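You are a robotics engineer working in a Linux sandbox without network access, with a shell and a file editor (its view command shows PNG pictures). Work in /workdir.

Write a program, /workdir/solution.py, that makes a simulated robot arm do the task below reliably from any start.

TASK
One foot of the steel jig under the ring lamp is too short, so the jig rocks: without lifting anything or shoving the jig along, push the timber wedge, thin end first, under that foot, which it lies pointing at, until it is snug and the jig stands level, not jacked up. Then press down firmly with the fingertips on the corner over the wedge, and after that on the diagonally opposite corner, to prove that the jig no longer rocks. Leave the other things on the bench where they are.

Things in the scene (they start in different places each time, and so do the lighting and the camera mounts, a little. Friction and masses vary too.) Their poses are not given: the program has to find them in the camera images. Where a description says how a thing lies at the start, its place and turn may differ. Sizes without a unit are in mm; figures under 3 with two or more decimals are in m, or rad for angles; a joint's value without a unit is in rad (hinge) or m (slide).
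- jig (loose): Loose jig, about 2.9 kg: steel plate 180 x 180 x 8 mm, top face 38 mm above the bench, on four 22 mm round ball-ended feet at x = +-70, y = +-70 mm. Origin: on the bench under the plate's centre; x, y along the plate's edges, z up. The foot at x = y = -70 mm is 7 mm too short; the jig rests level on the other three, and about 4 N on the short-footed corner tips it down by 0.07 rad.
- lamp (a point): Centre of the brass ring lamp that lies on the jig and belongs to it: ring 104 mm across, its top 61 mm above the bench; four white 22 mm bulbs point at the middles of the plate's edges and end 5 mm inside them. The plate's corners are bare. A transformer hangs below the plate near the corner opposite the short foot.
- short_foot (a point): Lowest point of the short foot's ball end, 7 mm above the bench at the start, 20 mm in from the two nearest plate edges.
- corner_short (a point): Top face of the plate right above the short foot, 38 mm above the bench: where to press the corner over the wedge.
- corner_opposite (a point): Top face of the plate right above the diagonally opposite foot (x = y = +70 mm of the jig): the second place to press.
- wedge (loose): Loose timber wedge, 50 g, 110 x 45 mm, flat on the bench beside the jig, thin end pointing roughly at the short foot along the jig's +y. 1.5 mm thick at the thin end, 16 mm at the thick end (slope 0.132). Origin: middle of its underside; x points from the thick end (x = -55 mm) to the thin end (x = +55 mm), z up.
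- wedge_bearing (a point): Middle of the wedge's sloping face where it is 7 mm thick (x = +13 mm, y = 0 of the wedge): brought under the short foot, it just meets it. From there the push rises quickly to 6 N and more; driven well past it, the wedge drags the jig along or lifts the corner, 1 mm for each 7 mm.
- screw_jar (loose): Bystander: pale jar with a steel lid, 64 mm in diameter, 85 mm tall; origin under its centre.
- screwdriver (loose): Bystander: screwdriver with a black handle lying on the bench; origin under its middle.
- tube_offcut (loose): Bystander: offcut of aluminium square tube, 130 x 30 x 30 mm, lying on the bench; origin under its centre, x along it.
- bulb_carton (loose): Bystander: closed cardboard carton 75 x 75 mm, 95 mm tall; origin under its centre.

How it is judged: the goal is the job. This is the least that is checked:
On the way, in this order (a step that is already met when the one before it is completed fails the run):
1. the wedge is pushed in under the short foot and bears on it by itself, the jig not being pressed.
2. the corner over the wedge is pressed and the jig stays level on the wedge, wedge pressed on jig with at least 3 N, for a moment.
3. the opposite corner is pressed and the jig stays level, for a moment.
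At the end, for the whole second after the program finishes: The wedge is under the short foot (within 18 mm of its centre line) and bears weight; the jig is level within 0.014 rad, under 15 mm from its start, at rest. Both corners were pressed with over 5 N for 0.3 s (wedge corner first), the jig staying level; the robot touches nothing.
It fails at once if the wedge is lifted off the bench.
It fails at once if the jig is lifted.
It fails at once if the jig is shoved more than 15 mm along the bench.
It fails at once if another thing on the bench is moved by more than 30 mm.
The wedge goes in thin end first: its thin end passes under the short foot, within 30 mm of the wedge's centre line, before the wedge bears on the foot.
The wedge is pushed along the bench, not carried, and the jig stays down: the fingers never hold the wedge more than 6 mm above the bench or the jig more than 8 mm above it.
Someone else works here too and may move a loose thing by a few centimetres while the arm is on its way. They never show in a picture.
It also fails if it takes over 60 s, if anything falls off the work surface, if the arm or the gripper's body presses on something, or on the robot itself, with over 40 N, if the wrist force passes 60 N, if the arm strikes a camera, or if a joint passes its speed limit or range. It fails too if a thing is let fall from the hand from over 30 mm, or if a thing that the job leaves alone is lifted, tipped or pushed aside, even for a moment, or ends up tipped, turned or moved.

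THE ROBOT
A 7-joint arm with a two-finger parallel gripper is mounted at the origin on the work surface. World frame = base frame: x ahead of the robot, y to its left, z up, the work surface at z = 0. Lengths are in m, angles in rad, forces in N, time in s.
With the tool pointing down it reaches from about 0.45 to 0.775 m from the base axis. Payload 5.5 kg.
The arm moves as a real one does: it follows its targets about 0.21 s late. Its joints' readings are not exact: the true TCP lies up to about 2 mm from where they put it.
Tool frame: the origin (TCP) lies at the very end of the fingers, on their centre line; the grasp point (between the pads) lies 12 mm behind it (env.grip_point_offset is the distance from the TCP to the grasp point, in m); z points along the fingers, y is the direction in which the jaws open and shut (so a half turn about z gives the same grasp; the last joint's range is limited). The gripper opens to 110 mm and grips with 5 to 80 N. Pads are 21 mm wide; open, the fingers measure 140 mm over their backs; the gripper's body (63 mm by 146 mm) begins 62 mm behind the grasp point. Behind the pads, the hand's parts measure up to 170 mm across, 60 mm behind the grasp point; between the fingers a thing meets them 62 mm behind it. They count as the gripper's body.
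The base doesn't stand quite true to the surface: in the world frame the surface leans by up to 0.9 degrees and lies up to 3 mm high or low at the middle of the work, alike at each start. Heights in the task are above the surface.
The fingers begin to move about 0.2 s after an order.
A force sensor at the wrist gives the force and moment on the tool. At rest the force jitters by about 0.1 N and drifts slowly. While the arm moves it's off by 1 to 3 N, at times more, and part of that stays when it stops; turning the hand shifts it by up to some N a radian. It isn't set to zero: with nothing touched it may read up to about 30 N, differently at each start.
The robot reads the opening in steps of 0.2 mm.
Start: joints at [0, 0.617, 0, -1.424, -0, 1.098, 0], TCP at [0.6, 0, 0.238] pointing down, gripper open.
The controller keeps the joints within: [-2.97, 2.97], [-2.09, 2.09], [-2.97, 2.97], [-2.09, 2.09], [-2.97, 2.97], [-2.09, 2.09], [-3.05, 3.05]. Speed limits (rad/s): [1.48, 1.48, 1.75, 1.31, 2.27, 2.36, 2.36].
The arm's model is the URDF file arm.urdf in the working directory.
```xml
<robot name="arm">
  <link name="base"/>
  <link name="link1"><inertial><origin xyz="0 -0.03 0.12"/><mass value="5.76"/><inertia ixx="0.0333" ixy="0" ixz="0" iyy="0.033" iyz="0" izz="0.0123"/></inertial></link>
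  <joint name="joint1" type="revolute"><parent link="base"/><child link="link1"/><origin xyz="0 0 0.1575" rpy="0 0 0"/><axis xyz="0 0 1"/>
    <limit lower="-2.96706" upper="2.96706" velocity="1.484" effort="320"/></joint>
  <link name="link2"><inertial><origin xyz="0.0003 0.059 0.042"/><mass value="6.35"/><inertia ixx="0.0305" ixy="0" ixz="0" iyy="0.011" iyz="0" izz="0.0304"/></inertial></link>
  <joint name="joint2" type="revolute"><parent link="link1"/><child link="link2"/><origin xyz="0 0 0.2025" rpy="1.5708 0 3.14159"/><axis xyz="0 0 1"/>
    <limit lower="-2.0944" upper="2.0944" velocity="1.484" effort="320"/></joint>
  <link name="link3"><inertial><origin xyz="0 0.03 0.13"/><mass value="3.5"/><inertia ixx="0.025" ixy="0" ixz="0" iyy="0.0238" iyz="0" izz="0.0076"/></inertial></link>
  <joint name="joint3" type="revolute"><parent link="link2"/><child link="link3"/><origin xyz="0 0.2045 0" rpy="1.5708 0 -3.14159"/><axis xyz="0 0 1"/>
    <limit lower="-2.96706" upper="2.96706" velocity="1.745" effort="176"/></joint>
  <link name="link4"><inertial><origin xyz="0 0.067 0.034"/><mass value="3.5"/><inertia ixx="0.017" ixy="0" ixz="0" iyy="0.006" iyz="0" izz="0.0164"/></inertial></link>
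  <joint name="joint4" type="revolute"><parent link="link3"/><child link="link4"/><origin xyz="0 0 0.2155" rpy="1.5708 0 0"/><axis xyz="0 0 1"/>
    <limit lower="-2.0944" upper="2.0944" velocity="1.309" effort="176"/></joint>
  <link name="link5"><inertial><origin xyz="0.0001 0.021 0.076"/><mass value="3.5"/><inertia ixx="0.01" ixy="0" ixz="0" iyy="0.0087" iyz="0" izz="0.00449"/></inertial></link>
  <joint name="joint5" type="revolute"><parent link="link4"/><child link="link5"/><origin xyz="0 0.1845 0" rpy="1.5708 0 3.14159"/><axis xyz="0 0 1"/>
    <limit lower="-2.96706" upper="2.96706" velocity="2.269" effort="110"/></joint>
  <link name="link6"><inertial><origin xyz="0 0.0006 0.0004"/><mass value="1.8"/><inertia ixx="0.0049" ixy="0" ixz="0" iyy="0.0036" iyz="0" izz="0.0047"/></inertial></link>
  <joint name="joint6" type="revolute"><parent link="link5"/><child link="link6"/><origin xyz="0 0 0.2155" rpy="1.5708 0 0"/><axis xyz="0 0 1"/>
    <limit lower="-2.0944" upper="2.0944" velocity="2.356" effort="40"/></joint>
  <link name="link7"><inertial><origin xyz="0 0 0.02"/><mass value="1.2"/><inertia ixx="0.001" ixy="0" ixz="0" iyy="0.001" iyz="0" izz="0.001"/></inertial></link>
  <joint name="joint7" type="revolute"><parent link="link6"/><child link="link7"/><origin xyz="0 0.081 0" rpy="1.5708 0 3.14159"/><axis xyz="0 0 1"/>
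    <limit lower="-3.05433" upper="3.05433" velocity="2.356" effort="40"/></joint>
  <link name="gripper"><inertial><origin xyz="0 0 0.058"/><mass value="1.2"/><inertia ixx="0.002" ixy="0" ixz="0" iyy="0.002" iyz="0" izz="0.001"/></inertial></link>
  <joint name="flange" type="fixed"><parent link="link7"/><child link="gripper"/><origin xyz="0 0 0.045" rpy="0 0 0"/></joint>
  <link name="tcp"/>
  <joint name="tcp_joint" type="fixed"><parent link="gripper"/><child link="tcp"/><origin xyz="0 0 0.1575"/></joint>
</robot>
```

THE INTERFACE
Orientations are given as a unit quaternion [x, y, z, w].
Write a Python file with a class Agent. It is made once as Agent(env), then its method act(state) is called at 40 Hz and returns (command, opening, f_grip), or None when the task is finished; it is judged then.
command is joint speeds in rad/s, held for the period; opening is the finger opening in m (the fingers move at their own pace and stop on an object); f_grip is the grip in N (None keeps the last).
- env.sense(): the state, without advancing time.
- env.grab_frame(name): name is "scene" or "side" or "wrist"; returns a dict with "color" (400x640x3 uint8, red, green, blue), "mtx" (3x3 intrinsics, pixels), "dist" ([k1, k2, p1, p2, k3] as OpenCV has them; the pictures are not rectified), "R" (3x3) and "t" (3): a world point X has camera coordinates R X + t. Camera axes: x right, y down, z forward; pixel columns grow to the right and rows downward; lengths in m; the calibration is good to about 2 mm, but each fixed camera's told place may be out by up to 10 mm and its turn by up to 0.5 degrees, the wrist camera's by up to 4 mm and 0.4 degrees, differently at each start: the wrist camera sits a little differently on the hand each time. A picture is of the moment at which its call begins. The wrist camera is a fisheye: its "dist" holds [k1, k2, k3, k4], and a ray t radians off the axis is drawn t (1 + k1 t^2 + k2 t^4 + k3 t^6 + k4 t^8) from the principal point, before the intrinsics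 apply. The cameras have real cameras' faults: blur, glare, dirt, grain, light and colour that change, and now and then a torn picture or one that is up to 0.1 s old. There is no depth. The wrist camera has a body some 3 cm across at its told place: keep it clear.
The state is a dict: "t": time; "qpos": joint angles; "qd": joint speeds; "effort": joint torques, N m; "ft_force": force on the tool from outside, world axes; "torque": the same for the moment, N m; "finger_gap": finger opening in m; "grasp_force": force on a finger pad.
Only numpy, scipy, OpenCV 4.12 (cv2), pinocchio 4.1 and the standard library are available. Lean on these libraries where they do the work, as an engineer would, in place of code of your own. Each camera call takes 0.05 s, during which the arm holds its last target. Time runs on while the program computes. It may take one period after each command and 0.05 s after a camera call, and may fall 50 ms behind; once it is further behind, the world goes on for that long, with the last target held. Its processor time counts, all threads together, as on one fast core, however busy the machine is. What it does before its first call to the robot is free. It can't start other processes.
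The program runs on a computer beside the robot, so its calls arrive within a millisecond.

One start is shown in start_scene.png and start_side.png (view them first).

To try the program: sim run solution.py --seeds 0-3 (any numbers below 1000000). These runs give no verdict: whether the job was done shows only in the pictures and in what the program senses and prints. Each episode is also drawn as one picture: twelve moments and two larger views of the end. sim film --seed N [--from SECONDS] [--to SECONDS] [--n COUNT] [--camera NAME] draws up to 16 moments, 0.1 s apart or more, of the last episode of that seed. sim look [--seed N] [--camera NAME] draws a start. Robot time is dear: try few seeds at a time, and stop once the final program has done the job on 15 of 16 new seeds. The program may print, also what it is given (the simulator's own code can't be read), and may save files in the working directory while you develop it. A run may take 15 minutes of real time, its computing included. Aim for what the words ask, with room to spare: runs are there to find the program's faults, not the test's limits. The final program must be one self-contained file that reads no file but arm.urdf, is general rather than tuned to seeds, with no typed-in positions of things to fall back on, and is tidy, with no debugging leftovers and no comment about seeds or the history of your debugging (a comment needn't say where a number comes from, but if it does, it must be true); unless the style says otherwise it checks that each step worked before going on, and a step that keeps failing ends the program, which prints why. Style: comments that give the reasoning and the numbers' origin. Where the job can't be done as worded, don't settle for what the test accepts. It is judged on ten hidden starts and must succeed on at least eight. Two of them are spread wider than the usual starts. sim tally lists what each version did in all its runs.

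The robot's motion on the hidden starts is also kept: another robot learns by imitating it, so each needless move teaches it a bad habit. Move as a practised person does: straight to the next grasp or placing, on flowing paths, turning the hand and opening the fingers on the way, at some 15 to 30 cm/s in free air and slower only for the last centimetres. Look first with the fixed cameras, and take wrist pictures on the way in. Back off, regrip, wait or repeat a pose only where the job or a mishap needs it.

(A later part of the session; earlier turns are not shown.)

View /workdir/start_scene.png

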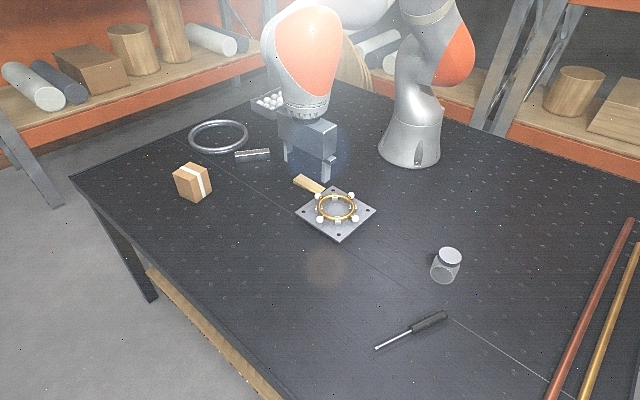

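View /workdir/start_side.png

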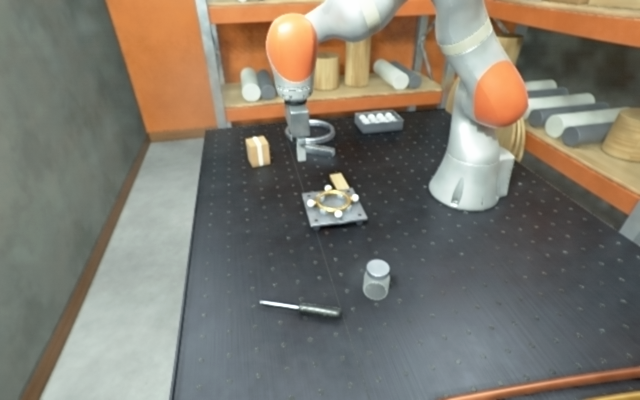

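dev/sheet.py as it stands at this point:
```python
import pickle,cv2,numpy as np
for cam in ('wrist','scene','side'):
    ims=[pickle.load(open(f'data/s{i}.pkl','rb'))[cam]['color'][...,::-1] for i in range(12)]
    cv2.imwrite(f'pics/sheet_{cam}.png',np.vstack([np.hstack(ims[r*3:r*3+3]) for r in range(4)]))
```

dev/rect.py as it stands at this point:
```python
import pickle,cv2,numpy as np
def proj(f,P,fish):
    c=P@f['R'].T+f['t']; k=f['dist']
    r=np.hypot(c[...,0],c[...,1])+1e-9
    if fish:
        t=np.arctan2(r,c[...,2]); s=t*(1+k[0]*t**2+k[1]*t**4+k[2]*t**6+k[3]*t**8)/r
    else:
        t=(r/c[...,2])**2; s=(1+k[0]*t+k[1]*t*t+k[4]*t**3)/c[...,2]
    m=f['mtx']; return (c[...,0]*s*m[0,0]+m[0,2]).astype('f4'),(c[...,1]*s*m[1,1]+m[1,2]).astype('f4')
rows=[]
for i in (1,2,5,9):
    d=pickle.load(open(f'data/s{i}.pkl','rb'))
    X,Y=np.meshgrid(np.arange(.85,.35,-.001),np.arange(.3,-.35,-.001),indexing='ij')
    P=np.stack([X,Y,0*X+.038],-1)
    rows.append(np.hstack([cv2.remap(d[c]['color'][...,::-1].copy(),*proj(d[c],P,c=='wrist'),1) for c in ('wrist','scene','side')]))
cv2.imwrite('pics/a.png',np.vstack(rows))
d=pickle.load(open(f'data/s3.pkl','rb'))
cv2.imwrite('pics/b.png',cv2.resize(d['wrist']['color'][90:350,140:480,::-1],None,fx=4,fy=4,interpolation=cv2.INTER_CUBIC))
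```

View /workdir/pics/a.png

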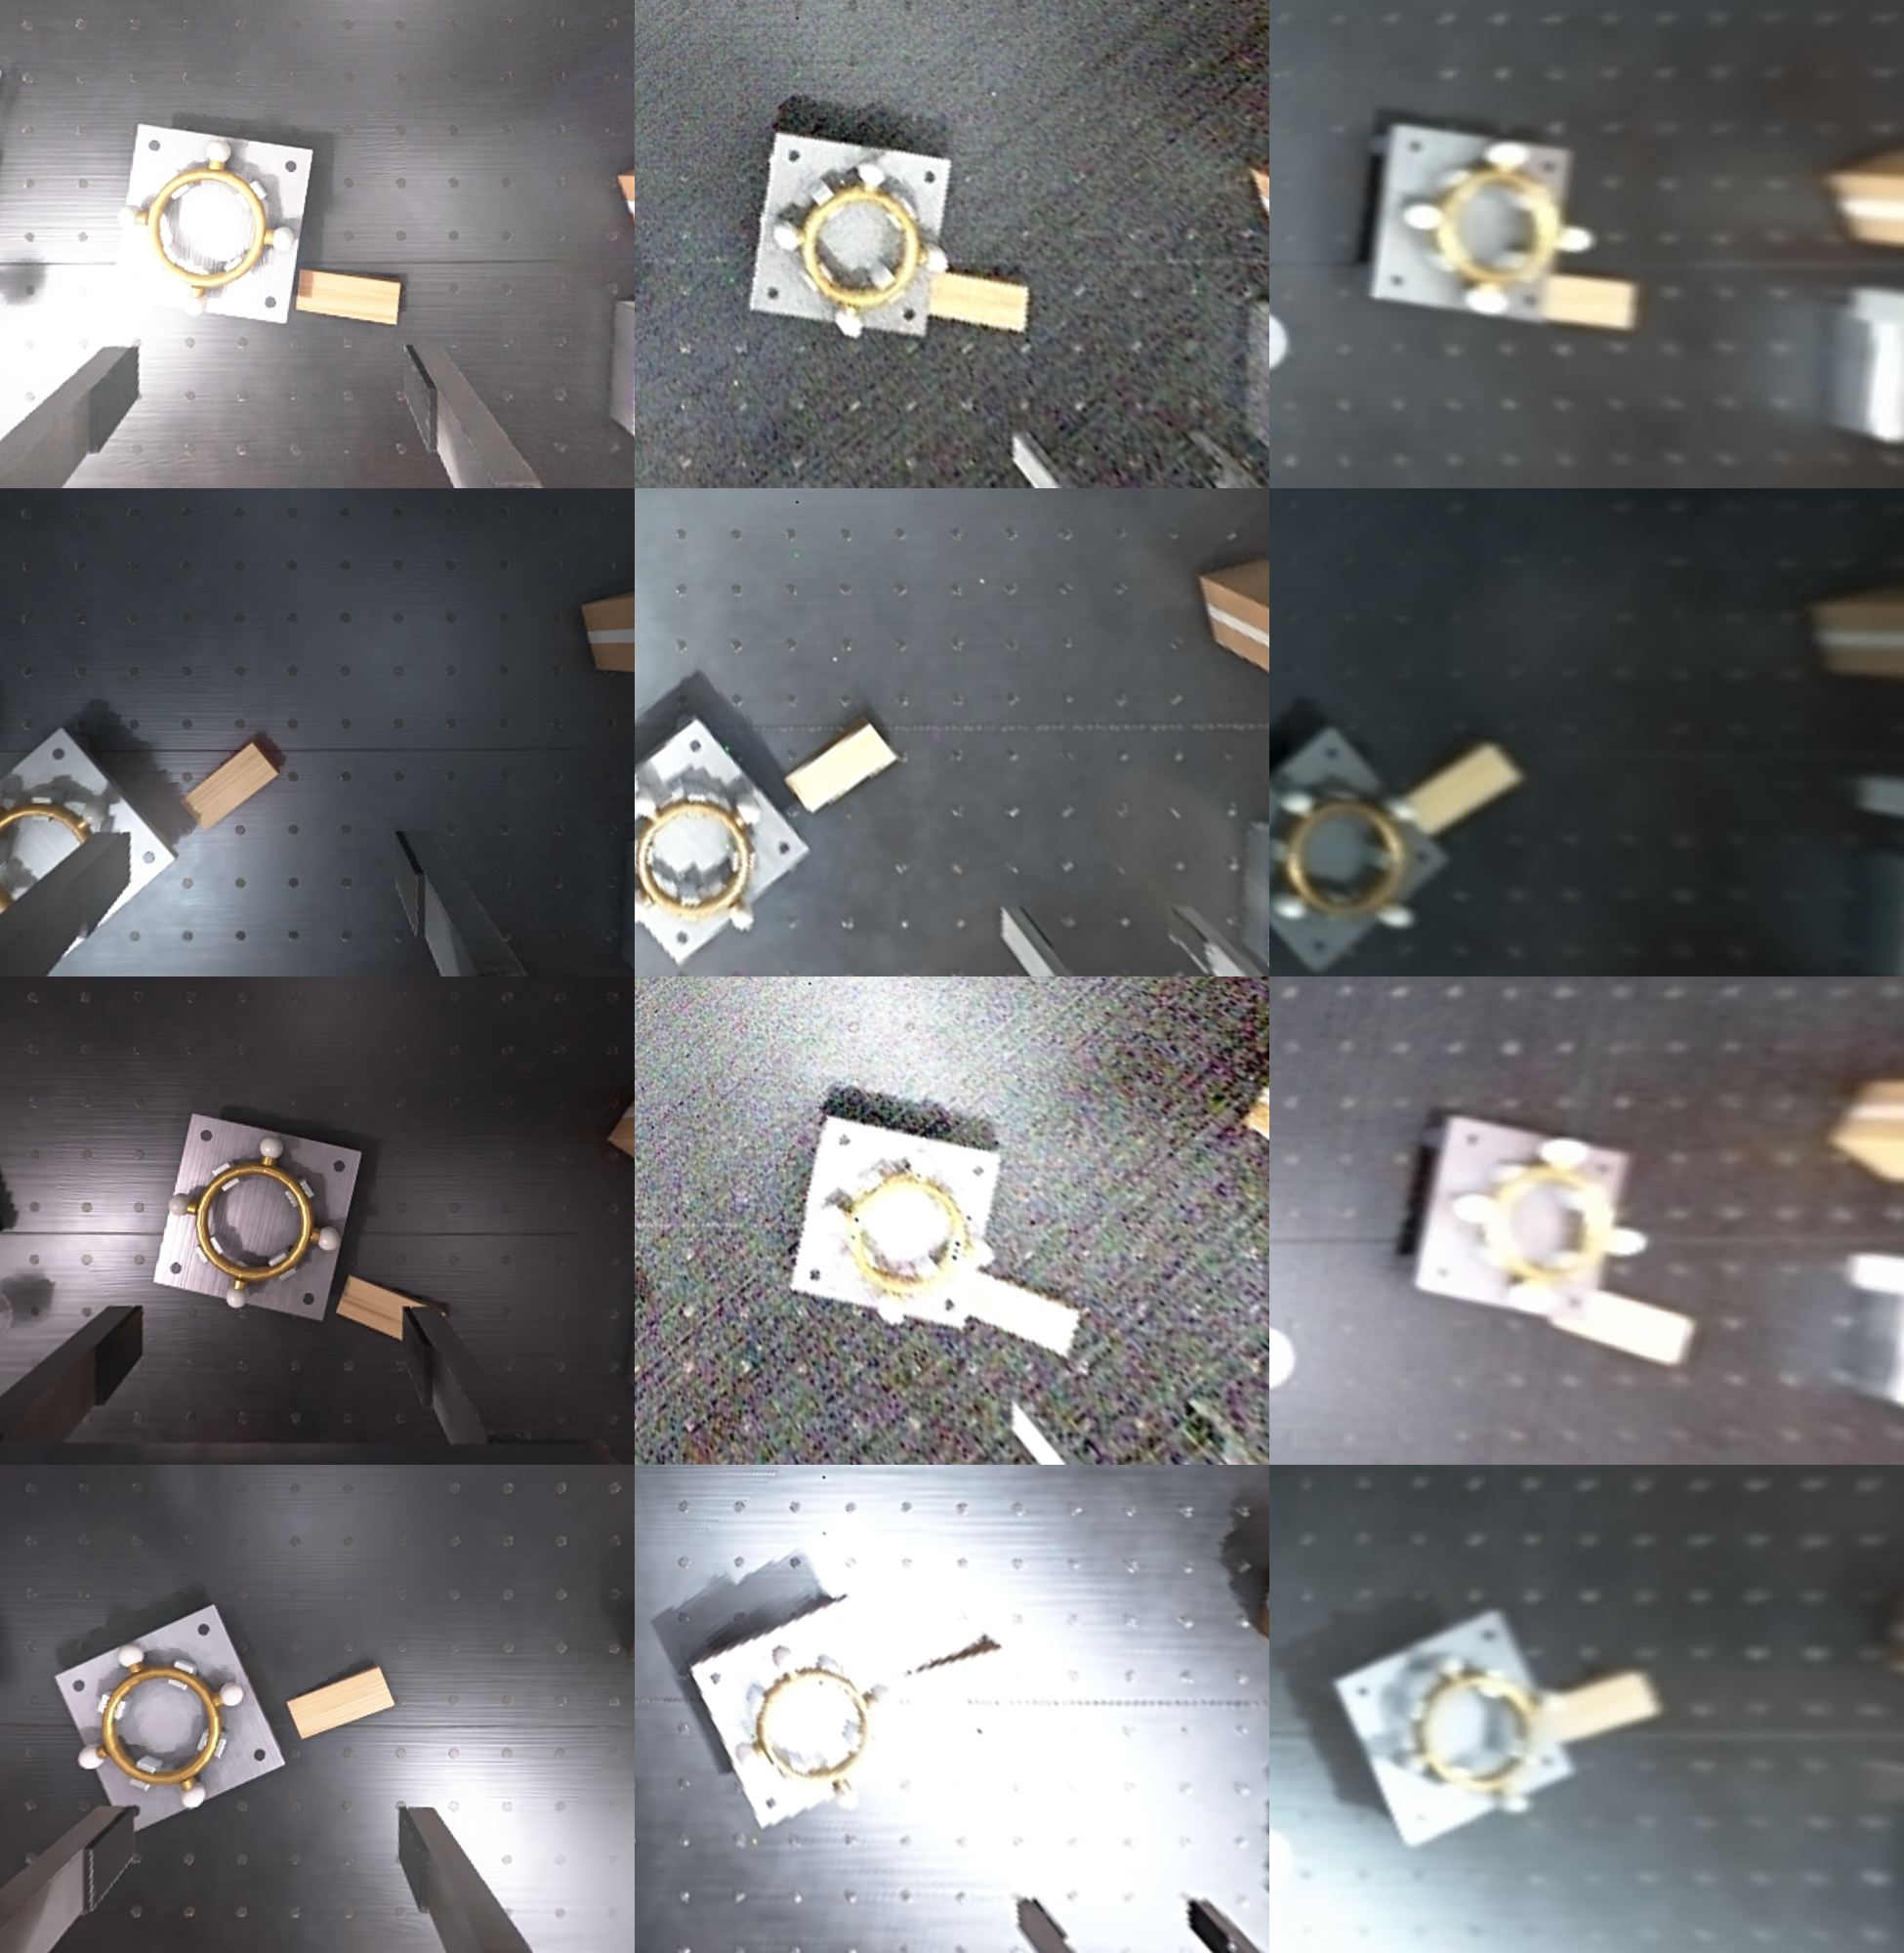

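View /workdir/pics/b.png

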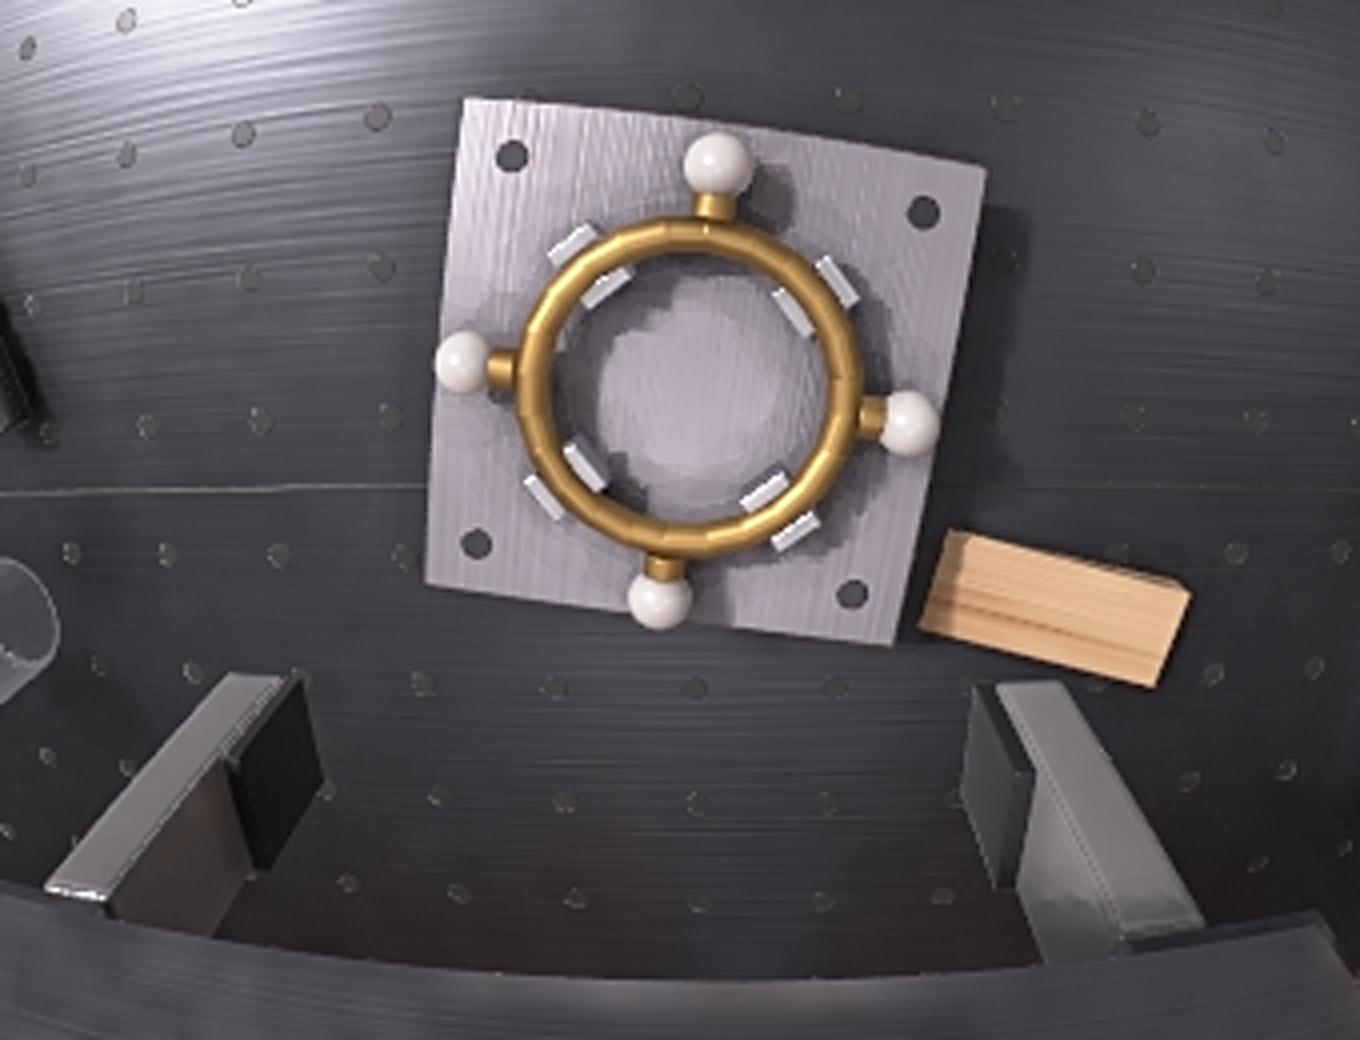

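```bash
cd /workdir; cat > dev/vis.py <<'E'
import cv2
import numpy as np
from scipy import ndimage

cv2.setNumThreads(1)

# ---- The things, from the task's description (m, rad) ----
PLATE_HALF, PLATE_TOP, PLATE_THICK = 0.090, 0.038, 0.008
SHORT_FOOT = np.array([-0.070, -0.070])     # in the jig's frame; the opposite foot is its negative
RING_RADIUS, RING_HEIGHT = 0.047, 0.056     # tube's centre line: 104 mm across, top at 61 mm, tube ~10 mm
WEDGE_HALF_LEN, WEDGE_HALF_WIDTH = 0.055, 0.0225
WEDGE_THIN, WEDGE_THICK = 0.0015, 0.016
BEARING_X = 0.013                           # where the wedge just meets the foot
BOLT_RADIUS = 0.0055                        # dark disc over each foot, measured in wrist pictures


# ---- Plane geometry: a pose is (x, y, yaw) ----
def rot(yaw):
    c, s = np.cos(yaw), np.sin(yaw)
    return np.array([[c, -s], [s, c]])


def wrap(angle):
    return (angle + np.pi) % (2 * np.pi) - np.pi


def to_world(pose, xy):
    return np.asarray(xy) @ rot(pose[2]).T + pose[:2]


def to_local(pose, xy):
    return (np.asarray(xy) - pose[:2]) @ rot(pose[2])


def compose(pose, local):
    return np.r_[to_world(pose, local[:2]), pose[2] + local[2]]


def relative(pose, other):
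    return np.r_[to_local(pose, other[:2]), wrap(other[2] - pose[2])]


def at_height(xy, z):
    return np.concatenate([xy, np.broadcast_to(z, xy.shape[:-1])[..., None]], -1)


# ---- Vision ----
class Box:
    """Something that may stand between a camera and an edge."""

    def __init__(self, origin, axes, low, high):
        self.origin, self.axes, self.low, self.high = origin, axes, np.array(low), np.array(high)

    def hides(self, eye, points):
        start = (eye - self.origin) @ self.axes
        ray = (points - eye) @ self.axes + 1e-12
        enter, leave = 0.0, 1.0
        for k in range(3):
            a, b = (self.low[k] - start[k]) / ray[..., k], (self.high[k] - start[k]) / ray[..., k]
            enter, leave = np.maximum(enter, np.minimum(a, b)), np.minimum(leave, np.maximum(a, b))
        return enter < leave


def jig_boxes(jig, bench):
    """The plate, 3 mm oversize so that its own edge is masked too, and the lamp with its bulbs."""
    origin, axes = np.r_[jig[:2], bench], np.eye(3)
    axes[:2, :2] = rot(jig[2])
    h = PLATE_HALF + 0.003
    return [Box(origin, axes, [-h, -h, PLATE_TOP - PLATE_THICK], [h, h, PLATE_TOP]),
            Box(origin, axes, [-0.014, -0.088, PLATE_TOP], [0.014, 0.088, 0.068]),
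            Box(origin, axes, [-0.088, -0.014, PLATE_TOP], [0.088, 0.014, 0.068])]


def hand_boxes(tcp, axes, gap):
    """Fingers (21 x 15 mm) and body (63 x 170 mm), oversize for the camera's mounting error."""
    near, far = gap / 2 - 0.004, gap / 2 + 0.019
    return [Box(tcp, axes, [-0.013, near, -0.075], [0.013, far, 0.002]),
            Box(tcp, axes, [-0.013, -far, -0.075], [0.013, -near, 0.002]),
            Box(tcp, axes, [-0.036, -0.088, -0.130], [0.036, 0.088, -0.069])]


class View:
    """One picture, read at world points."""

    def __init__(self, frame, fisheye, boxes=()):
        self.frame, self.fisheye, self.boxes = frame, fisheye, list(boxes)
        self.eye = -frame["R"].T @ frame["t"]

    def pixels(self, points):
        # cv2's projectPoints also works out Jacobians, too slow for whole patches while moving.
        f = self.frame
        cam = (points @ f["R"].T + f["t"]).astype(np.float32)
        x, y, z, k = cam[..., 0], cam[..., 1], cam[..., 2], np.float32(f["dist"])
        if self.fisheye:
            r = np.sqrt(x * x + y * y) + 1e-9
            t = np.arctan2(r, z)
            t2 = t * t
            scale = t * (1 + t2 * (k[0] + t2 * (k[1] + t2 * (k[2] + t2 * k[3])))) / r
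            x, y = x * scale, y * scale
        else:
            x, y = x / z, y / z
            r2 = x * x + y * y
            scale = 1 + r2 * (k[0] + r2 * (k[1] + r2 * k[4]))
            x, y = (x * scale + 2 * k[2] * x * y + k[3] * (r2 + 2 * x * x),
                    y * scale + 2 * k[3] * x * y + k[2] * (r2 + 2 * y * y))
        m = np.float32(f["mtx"])
        return x * m[0, 0] + m[0, 2], y * m[1, 1] + m[1, 2]

    def read(self, points, mix, boxes=()):
        """A mix of the colour channels at a 2-D array of points, and which of them are in sight."""
        u, v = self.pixels(points)
        image = self.frame["color"]
        value = cv2.remap(image, u, v, cv2.INTER_LINEAR, borderMode=cv2.BORDER_REPLICATE) @ np.float32(mix)
        seen = (u > 1) & (v > 1) & (u < image.shape[1] - 2) & (v < image.shape[0] - 2)
        for box in self.boxes + list(boxes):
            seen &= ~box.hides(self.eye, points)
        return value, seen


def rectangle(half_x, half_y, spacing):
    """Points on a rectangle's sides, clear of the corners, with their outward normals."""
    points, normals = [], []
    for normal, out, half in (((1, 0), half_x, half_y), ((-1, 0), half_x, half_y),
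                              ((0, 1), half_y, half_x), ((0, -1), half_y, half_x)):
        for s in np.linspace(0.004 - half, half - 0.004, round(2 * half / spacing)):
            points.append(np.multiply(normal, out) + s * np.abs(normal[::-1]))
            normals.append(normal)
    return np.array(points), np.array(normals, float)


class JigModel:
    """Edges of the jig: the bright plate's rim and the dark bolts. Normals point to the dark side."""
    mix, height, size = (1 / 3, 1 / 3, 1 / 3), PLATE_TOP, 0.115

    def __init__(self):
        rim, rim_normals = rectangle(PLATE_HALF, PLATE_HALF, 0.010)
        turn = np.arange(12) * np.pi / 6
        circle = np.c_[np.cos(turn), np.sin(turn)]
        bolts = [SHORT_FOOT @ rot(k * np.pi / 2) + BOLT_RADIUS * circle for k in range(4)]
        self.xy, self.normals = np.vstack([rim] + bolts), np.vstack([rim_normals] + [-circle] * 4)
        self.is_rim = np.arange(len(self.xy)) < len(rim)

    def edges(self, eye):
        """Heights of the edge points seen from `eye` (jig's frame), and which are unambiguous.
        Where the plate's side shows over 2 mm wide, its top and bottom edges are easily confused."""
        side = ((eye[:2] - self.xy) * self.normals).sum(1) / (eye[2] - PLATE_TOP) * PLATE_THICK
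        return np.full(len(self.xy), PLATE_TOP), ~self.is_rim | (side < 0.002)


class WedgeModel:
    """Outline of the wedge. Red plus (red - blue) sets timber off from both dark bench and glare."""
    mix, height, size = (2.0, 0.0, -1.0), (WEDGE_THIN + WEDGE_THICK) / 2, 0.075

    def __init__(self):
        self.xy, self.normals = rectangle(WEDGE_HALF_LEN, WEDGE_HALF_WIDTH, 0.004)
        self.top = np.interp(self.xy[:, 0], [-WEDGE_HALF_LEN, WEDGE_HALF_LEN], [WEDGE_THICK, WEDGE_THIN])

    def edges(self, eye):
        """A side that faces the eye is outlined by its bottom edge, the others by their top edge."""
        facing = ((eye[:2] - self.xy) * self.normals).sum(1) > 0
        return np.where(facing, 0.0, self.top), np.ones(len(self.xy), bool)


JIG, WEDGE = JigModel(), WedgeModel()
CELL = 0.002        # grid of the searches; about one pixel of the fixed cameras


def match(view, model, guess, bench, reach, turns, boxes=()):
    """Score (-1..1) of the model's edges for each turn and each shift within `reach` of `guess`.
    The picture is redrawn from above; gradients saturate, so that shape counts and not contrast."""
    n, m = round(reach / CELL), round(model.size * 1.2 / CELL)
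    axis = np.arange(-n - m, n + m + 1) * CELL
    grid = np.stack(np.meshgrid(axis, axis, indexing="ij"), -1)
    patch, seen = view.read(at_height(to_world(guess, grid), bench + model.height), model.mix, boxes)
    patch = cv2.GaussianBlur(patch, (0, 0), 0.9)
    gx, gy = cv2.Sobel(patch, -1, 0, 1, scale=1 / 8), cv2.Sobel(patch, -1, 1, 0, scale=1 / 8)
    size = np.sqrt(gx * gx + gy * gy)
    gain = seen / (size + 2 * np.median(size[::4, ::4]) + 3)
    windows = [np.lib.stride_tricks.sliding_window_view(g * gain, (2 * n + 1,) * 2) for g in (gx, gy)]
    eye = np.r_[to_local(guess, view.eye[:2]), view.eye[2] - bench]
    scores = []
    for turn in turns:
        z, _ = model.edges(np.r_[eye[:2] @ rot(turn), eye[2]])
        # Each edge point goes where its line of sight cuts the plane of the patch.
        xy = eye[:2] + (model.xy @ rot(turn).T - eye[:2]) * ((eye[2] - model.height) / (eye[2] - z))[:, None]
        i, j = np.clip(np.round(xy / CELL).astype(int) + m, 0, 2 * m).T
        dark = np.float32(model.normals @ rot(turn).T / len(xy))
        scores.append(-np.tensordot(dark[:, 0], windows[0][i, j], 1) - np.tensordot(dark[:, 1], windows[1][i, j], 1))
    return np.array(scores)


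def best_of(scores, turns):
    """The best shift and turn in a result of match(), as a pose relative to the guess."""
    k, i, j = np.unravel_index(scores.argmax(), scores.shape)
    n = scores.shape[1] // 2
    return np.array([(i - n) * CELL, (j - n) * CELL, turns[k]])


def refine(view, model, pose, bench, boxes=(), free_height=False):
    """Fit the pose (and the bench's height) to the edges found along the model's normals.
    Returns pose, height, the number of edge points that agree and the number in sight."""
    step = 0.0005
    start = np.r_[pose, bench]
    state = start.copy()
    # Weak pull towards the start, for what the edges in sight leave open; edges weigh (1 / 1 mm)^2.
    pull = 1 / np.array([0.005, 0.005, 0.05, 0.004 if free_height else 1e-6]) ** 2
    for span, tolerance in ((0.005, 0.002), (0.003, 0.001), (0.003, 0.0007)):
        pose, bench = state[:3], state[3]
        z, usable = model.edges(np.r_[to_local(pose, view.eye[:2]), view.eye[2] - bench])
        xy, normals, z = to_world(pose, model.xy), model.normals @ rot(pose[2]).T, z + bench
        offsets = np.arange(-span, span + step / 2, step)
        lines = at_height(xy[:, None] + offsets[:, None] * normals[:, None], z[:, None])
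        profile, seen = view.read(lines, model.mix, boxes)
        usable = usable & seen[:, 3:-3].all(1)
        fall = -ndimage.gaussian_filter1d(profile, 1.2, axis=1, order=1, mode="nearest")
        peak = fall[:, 1:-1].argmax(1) + 1
        a, b, c = (fall[np.arange(len(xy)), peak + k] for k in (-1, 0, 1))
        found = offsets[peak] + step * np.clip((a - c) / (2 * (a - 2 * b + c) - 1e-6), -1, 1)
        sharp = usable & (b > 2.0)      # grey levels per step; the bench's grain stays below this
        arm = xy - pose[:2]
        jac = np.c_[normals, arm[:, 0] * normals[:, 1] - arm[:, 1] * normals[:, 0],
                    ((xy - view.eye[:2]) * normals).sum(1) / (view.eye[2] - z)]
        change = np.zeros(4)
        for _ in range(4):
            weight = sharp / (1 + ((found - jac @ change) / tolerance) ** 2) / 0.001 ** 2
            change = np.linalg.solve((jac.T * weight) @ jac + np.diag(pull),
                                     (jac.T * weight) @ found + pull * (start - state))
        state = state + change
    agree = sharp & (np.abs(found - jac @ change) < 0.0012)
    return state[:3], state[3], int(agree.sum()), int(usable.sum())


def find_lamp(views):
    """The brass ring, anywhere within the arm's reach: where all cameras see a yellow circle."""
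    cell = 0.003
    xs, ys = np.arange(0.2, 1.0, cell), np.arange(-0.6, 0.6, cell)
    grid = np.stack(np.meshgrid(xs, ys, indexing="ij"), -1)
    axis = np.arange(-24, 25) * cell
    ring = np.exp(-0.5 * ((np.hypot(*np.meshgrid(axis, axis)) - RING_RADIUS) / 0.005) ** 2).astype(np.float32)
    total = 0
    for view in views:
        yellow, _ = view.read(at_height(grid, RING_HEIGHT), (0.5, 0.5, -1.0))
        score = cv2.matchTemplate(yellow, ring, cv2.TM_CCOEFF_NORMED)
        total = total + ndimage.maximum_filter(score, 7)      # the cameras disagree by up to ~10 mm
    total = ndimage.uniform_filter(total, 5)
    i, j = np.unravel_index(total.argmax(), total.shape)
    return grid[i + 24, j + 24], total.max() / len(views)


def survey(views):
    """Jig and wedge from several cameras, with no earlier estimate. Returns them and a score each."""
    centre, lamp_score = find_lamp(views)
    guess, turns = np.r_[centre, 0.0], np.radians(np.arange(-45, 45, 2.0))
    scores = [match(view, JIG, guess, 0.0, 0.02, turns) for view in views]
    k = int(sum(s.max((1, 2)) for s in scores).argmax())
    # Each camera keeps its own idea of where the jig is, so that its mounting error drops out.
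    jigs = [compose(guess, best_of(s[k:k + 1], turns[k:k + 1])) for s in scores]
    weights = np.array([max(s[k].max(), 1e-3) ** 2 for s in scores])
    # The plate looks alike every quarter turn; the wedge, lying before the short foot, tells which.
    expected = np.r_[SHORT_FOOT - [0, 0.105], np.pi / 2]
    turns, options = np.radians(np.arange(-36, 37, 4.0)), []
    for quarter in np.arange(4) * np.pi / 2:
        turned = [jig + [0, 0, quarter] for jig in jigs]
        total = sum(ndimage.maximum_filter(
            match(view, WEDGE, compose(jig, expected), 0.0, 0.06, turns, jig_boxes(jig, 0.0)), (1, 3, 3))
            for view, jig in zip(views, turned)) / len(views)
        total = ndimage.uniform_filter(total, (1, 3, 3))
        jig = np.average(turned, 0, weights)
        options.append((total.max(), jig, compose(compose(jig, expected), best_of(total, turns))))
    wedge_score, jig, wedge = max(options, key=lambda option: option[0])
    print(np.round([o[0] for o in options],2), np.sqrt(weights).round(2))
    return jig, wedge, lamp_score, wedge_score
E
cat > dev/t1.py <<'E'
import sys,pickle,time,glob; sys.path.insert(0,'dev')
from vis import *
np.set_printoptions(precision=4,suppress=True,linewidth=200)
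def draw(im,v,model,pose,b,col):
    z,_=model.edges(np.r_[to_local(pose,v.eye[:2]),v.eye[2]-b]); u,w=v.pixels(at_height(to_world(pose,model.xy),z+b))
    for x,y in zip(u,w): cv2.circle(im,(int(x*2+1),int(y*2+1)),1,col,-1)
ims=[]
for i in range(12):
    d=pickle.load(open(f'data/s{i}.pkl','rb'))
    hb=hand_boxes(np.array([.6,0,.238]),np.diag([-1.,1,-1]),.11)
    vs=[View(d[c],c=='wrist',hb) for c in ('wrist','scene','side')]
    t=time.process_time(); jig,w,a,b=survey(vs); t1=time.process_time()
    v=vs[0]; tu=np.radians(np.arange(-12,13,3.))
    j=compose(jig,best_of(match(v,JIG,jig,0,.05,tu),tu)); j,z,n,m=refine(v,JIG,j,0,free_height=True)
    t2=time.process_time()
    tu=np.radians(np.arange(-24,25,4.)); bx=jig_boxes(j,z)
    w2=compose(w,best_of(match(v,WEDGE,w,z,.05,tu,bx),tu)); w2,_,n2,m2=refine(v,WEDGE,w2,z,bx)
    t3=time.process_time()
    print(i,'%.2f %.2f'%(a,b),j,relative(j,jig),'z %.4f'%z,n,m,'|',relative(w2,w),n2,m2,'foot',to_local(w2,to_world(j,SHORT_FOOT)),'%.2f'%wrap(w2[2]-j[2]-np.pi/2),'%.3f %.3f %.3f'%(t1-t,t2-t1,t3-t2))
    im=cv2.resize(d['wrist']['color'][...,::-1],None,fx=2,fy=2); draw(im,v,JIG,j,z,(0,0,255)); draw(im,v,WEDGE,w2,z,(255,0,0)); ims.append(im[180:680,240:880])
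cv2.imwrite('pics/a.png',np.vstack([np.hstack(ims[r*3:r*3+3]) for r in range(4)]))
E
OMP_NUM_THREADS=1 python dev/t1.py
```

View /workdir/pics/a.png

```text
[0.63 0.1  0.09 0.07] [0.7  0.76 0.56]
0 0.66 0.63 [0.5432 0.0623 0.2393] [ 0.007   0.0072 -0.0124] z -0.0018 109 115 | [ 0.0096 -0.0093  0.0847] 52 63 foot [0.086  0.0128] -0.17 0.522 0.026 0.026
[0.64 0.13 0.15 0.08] [0.65 0.68 0.64]
1 0.62 0.64 [ 0.6214  0.0826 -0.1494] [-0.005   0.0015 -0.0077] z 0.0010 90 120 | [-0.0005  0.005   0.0137] 59 78 foot [0.0824 0.0008] 0.05 0.528 0.021 0.019
[0.77 0.2  0.11 0.06] [0.47 0.75 0.54]
2 0.67 0.77 [0.4792 0.2464 0.7209] [ 0.0027 -0.0045 -0.0054] z 0.0002 54 57 | [-0.0032 -0.0008 -0.0436] 73 78 foot [ 0.094  -0.0019] -0.03 0.539 0.029 0.027
[0.72 0.08 0.11 0.1 ] [0.81 0.74 0.5 ]
3 0.61 0.72 [ 0.6212 -0.0013 -0.1428] [ 0.      0.0004 -0.0142] z 0.0000 115 120 | [-0.0023 -0.0008 -0.0037] 68 72 foot [ 0.0956 -0.0014] -0.08 0.503 0.030 0.027
[0.57 0.12 0.08 0.08] [0.75 0.73 0.46]
4 0.62 0.57 [ 0.5781  0.0039 -0.1902] [-0.0035 -0.001  -0.0018] z -0.0044 118 120 | [-0.0033  0.002   0.0496] 47 51 foot [0.0963 0.0102] -0.12 0.585 0.025 0.024
[0.54 0.11 0.12 0.09] [0.78 0.58 0.61]
5 0.61 0.54 [ 0.6033  0.0372 -0.2271] [-0.0019 -0.0006  0.0003] z -0.0033 115 120 | [-0.0039 -0.0008  0.0852] 43 54 foot [0.0963 0.0028] -0.15 0.579 0.028 0.027
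[0.58 0.08 0.13 0.06] [0.71 0.74 0.49]
6 0.60 0.58 [ 0.5714  0.0675 -0.0117] [ 0.0011  0.001  -0.0058] z 0.0024 111 116 | [-0.002  -0.0018  0.0205] 49 63 foot [0.0884 0.0151] -0.10 0.581 0.026 0.024
[0.71 0.1  0.15 0.15] [0.81 0.68 0.65]
7 0.63 0.71 [ 0.5999  0.1232 -0.2016] [-0.002   0.0012  0.0097] z -0.0004 109 120 | [-0.0025  0.0037  0.0006] 78 78 foot [ 0.0832 -0.0116] 0.08 0.535 0.020 0.019
[0.69 0.1  0.23 0.08] [0.79 0.8  0.6 ]
8 0.62 0.69 [0.6174 0.0313 0.5843] [ 0.0038  0.0091 -0.0083] z -0.0008 115 120 | [ 0.0075 -0.0039  0.035 ] 66 78 foot [ 0.0831 -0.0047] 0.10 0.422 0.019 0.017
[0.51 0.13 0.16 0.05] [0.69 0.45 0.57]
9 0.59 0.51 [0.5886 0.1271 0.4213] [-0.0032 -0.0048  0.015 ] z -0.0011 95 100 | [-0.0051  0.0065 -0.0137] 73 78 foot [0.0957 0.0099] -0.04 0.444 0.022 0.019
[0.34 0.14 0.23 0.09] [0.43 0.56 0.55]
10 0.61 0.34 [ 0.4888 -0.0322 -0.0139] [ 0.0035 -0.0036 -0.0036] z -0.0012 45 45 | [0.0385 0.0568 0.166 ] 11 56 foot [0.1305 0.0788] -0.31 0.414 0.027 0.025
[0.72 0.08 0.14 0.05] [0.58 0.73 0.5 ]
11 0.64 0.72 [0.5311 0.1198 0.1884] [0.0027 0.0038 0.0036] z -0.0020 86 91 | [ 0.0023 -0.0001 -0.0167] 62 72 foot [ 0.1013 -0.0098] 0.09 0.594 0.031 0.030
```

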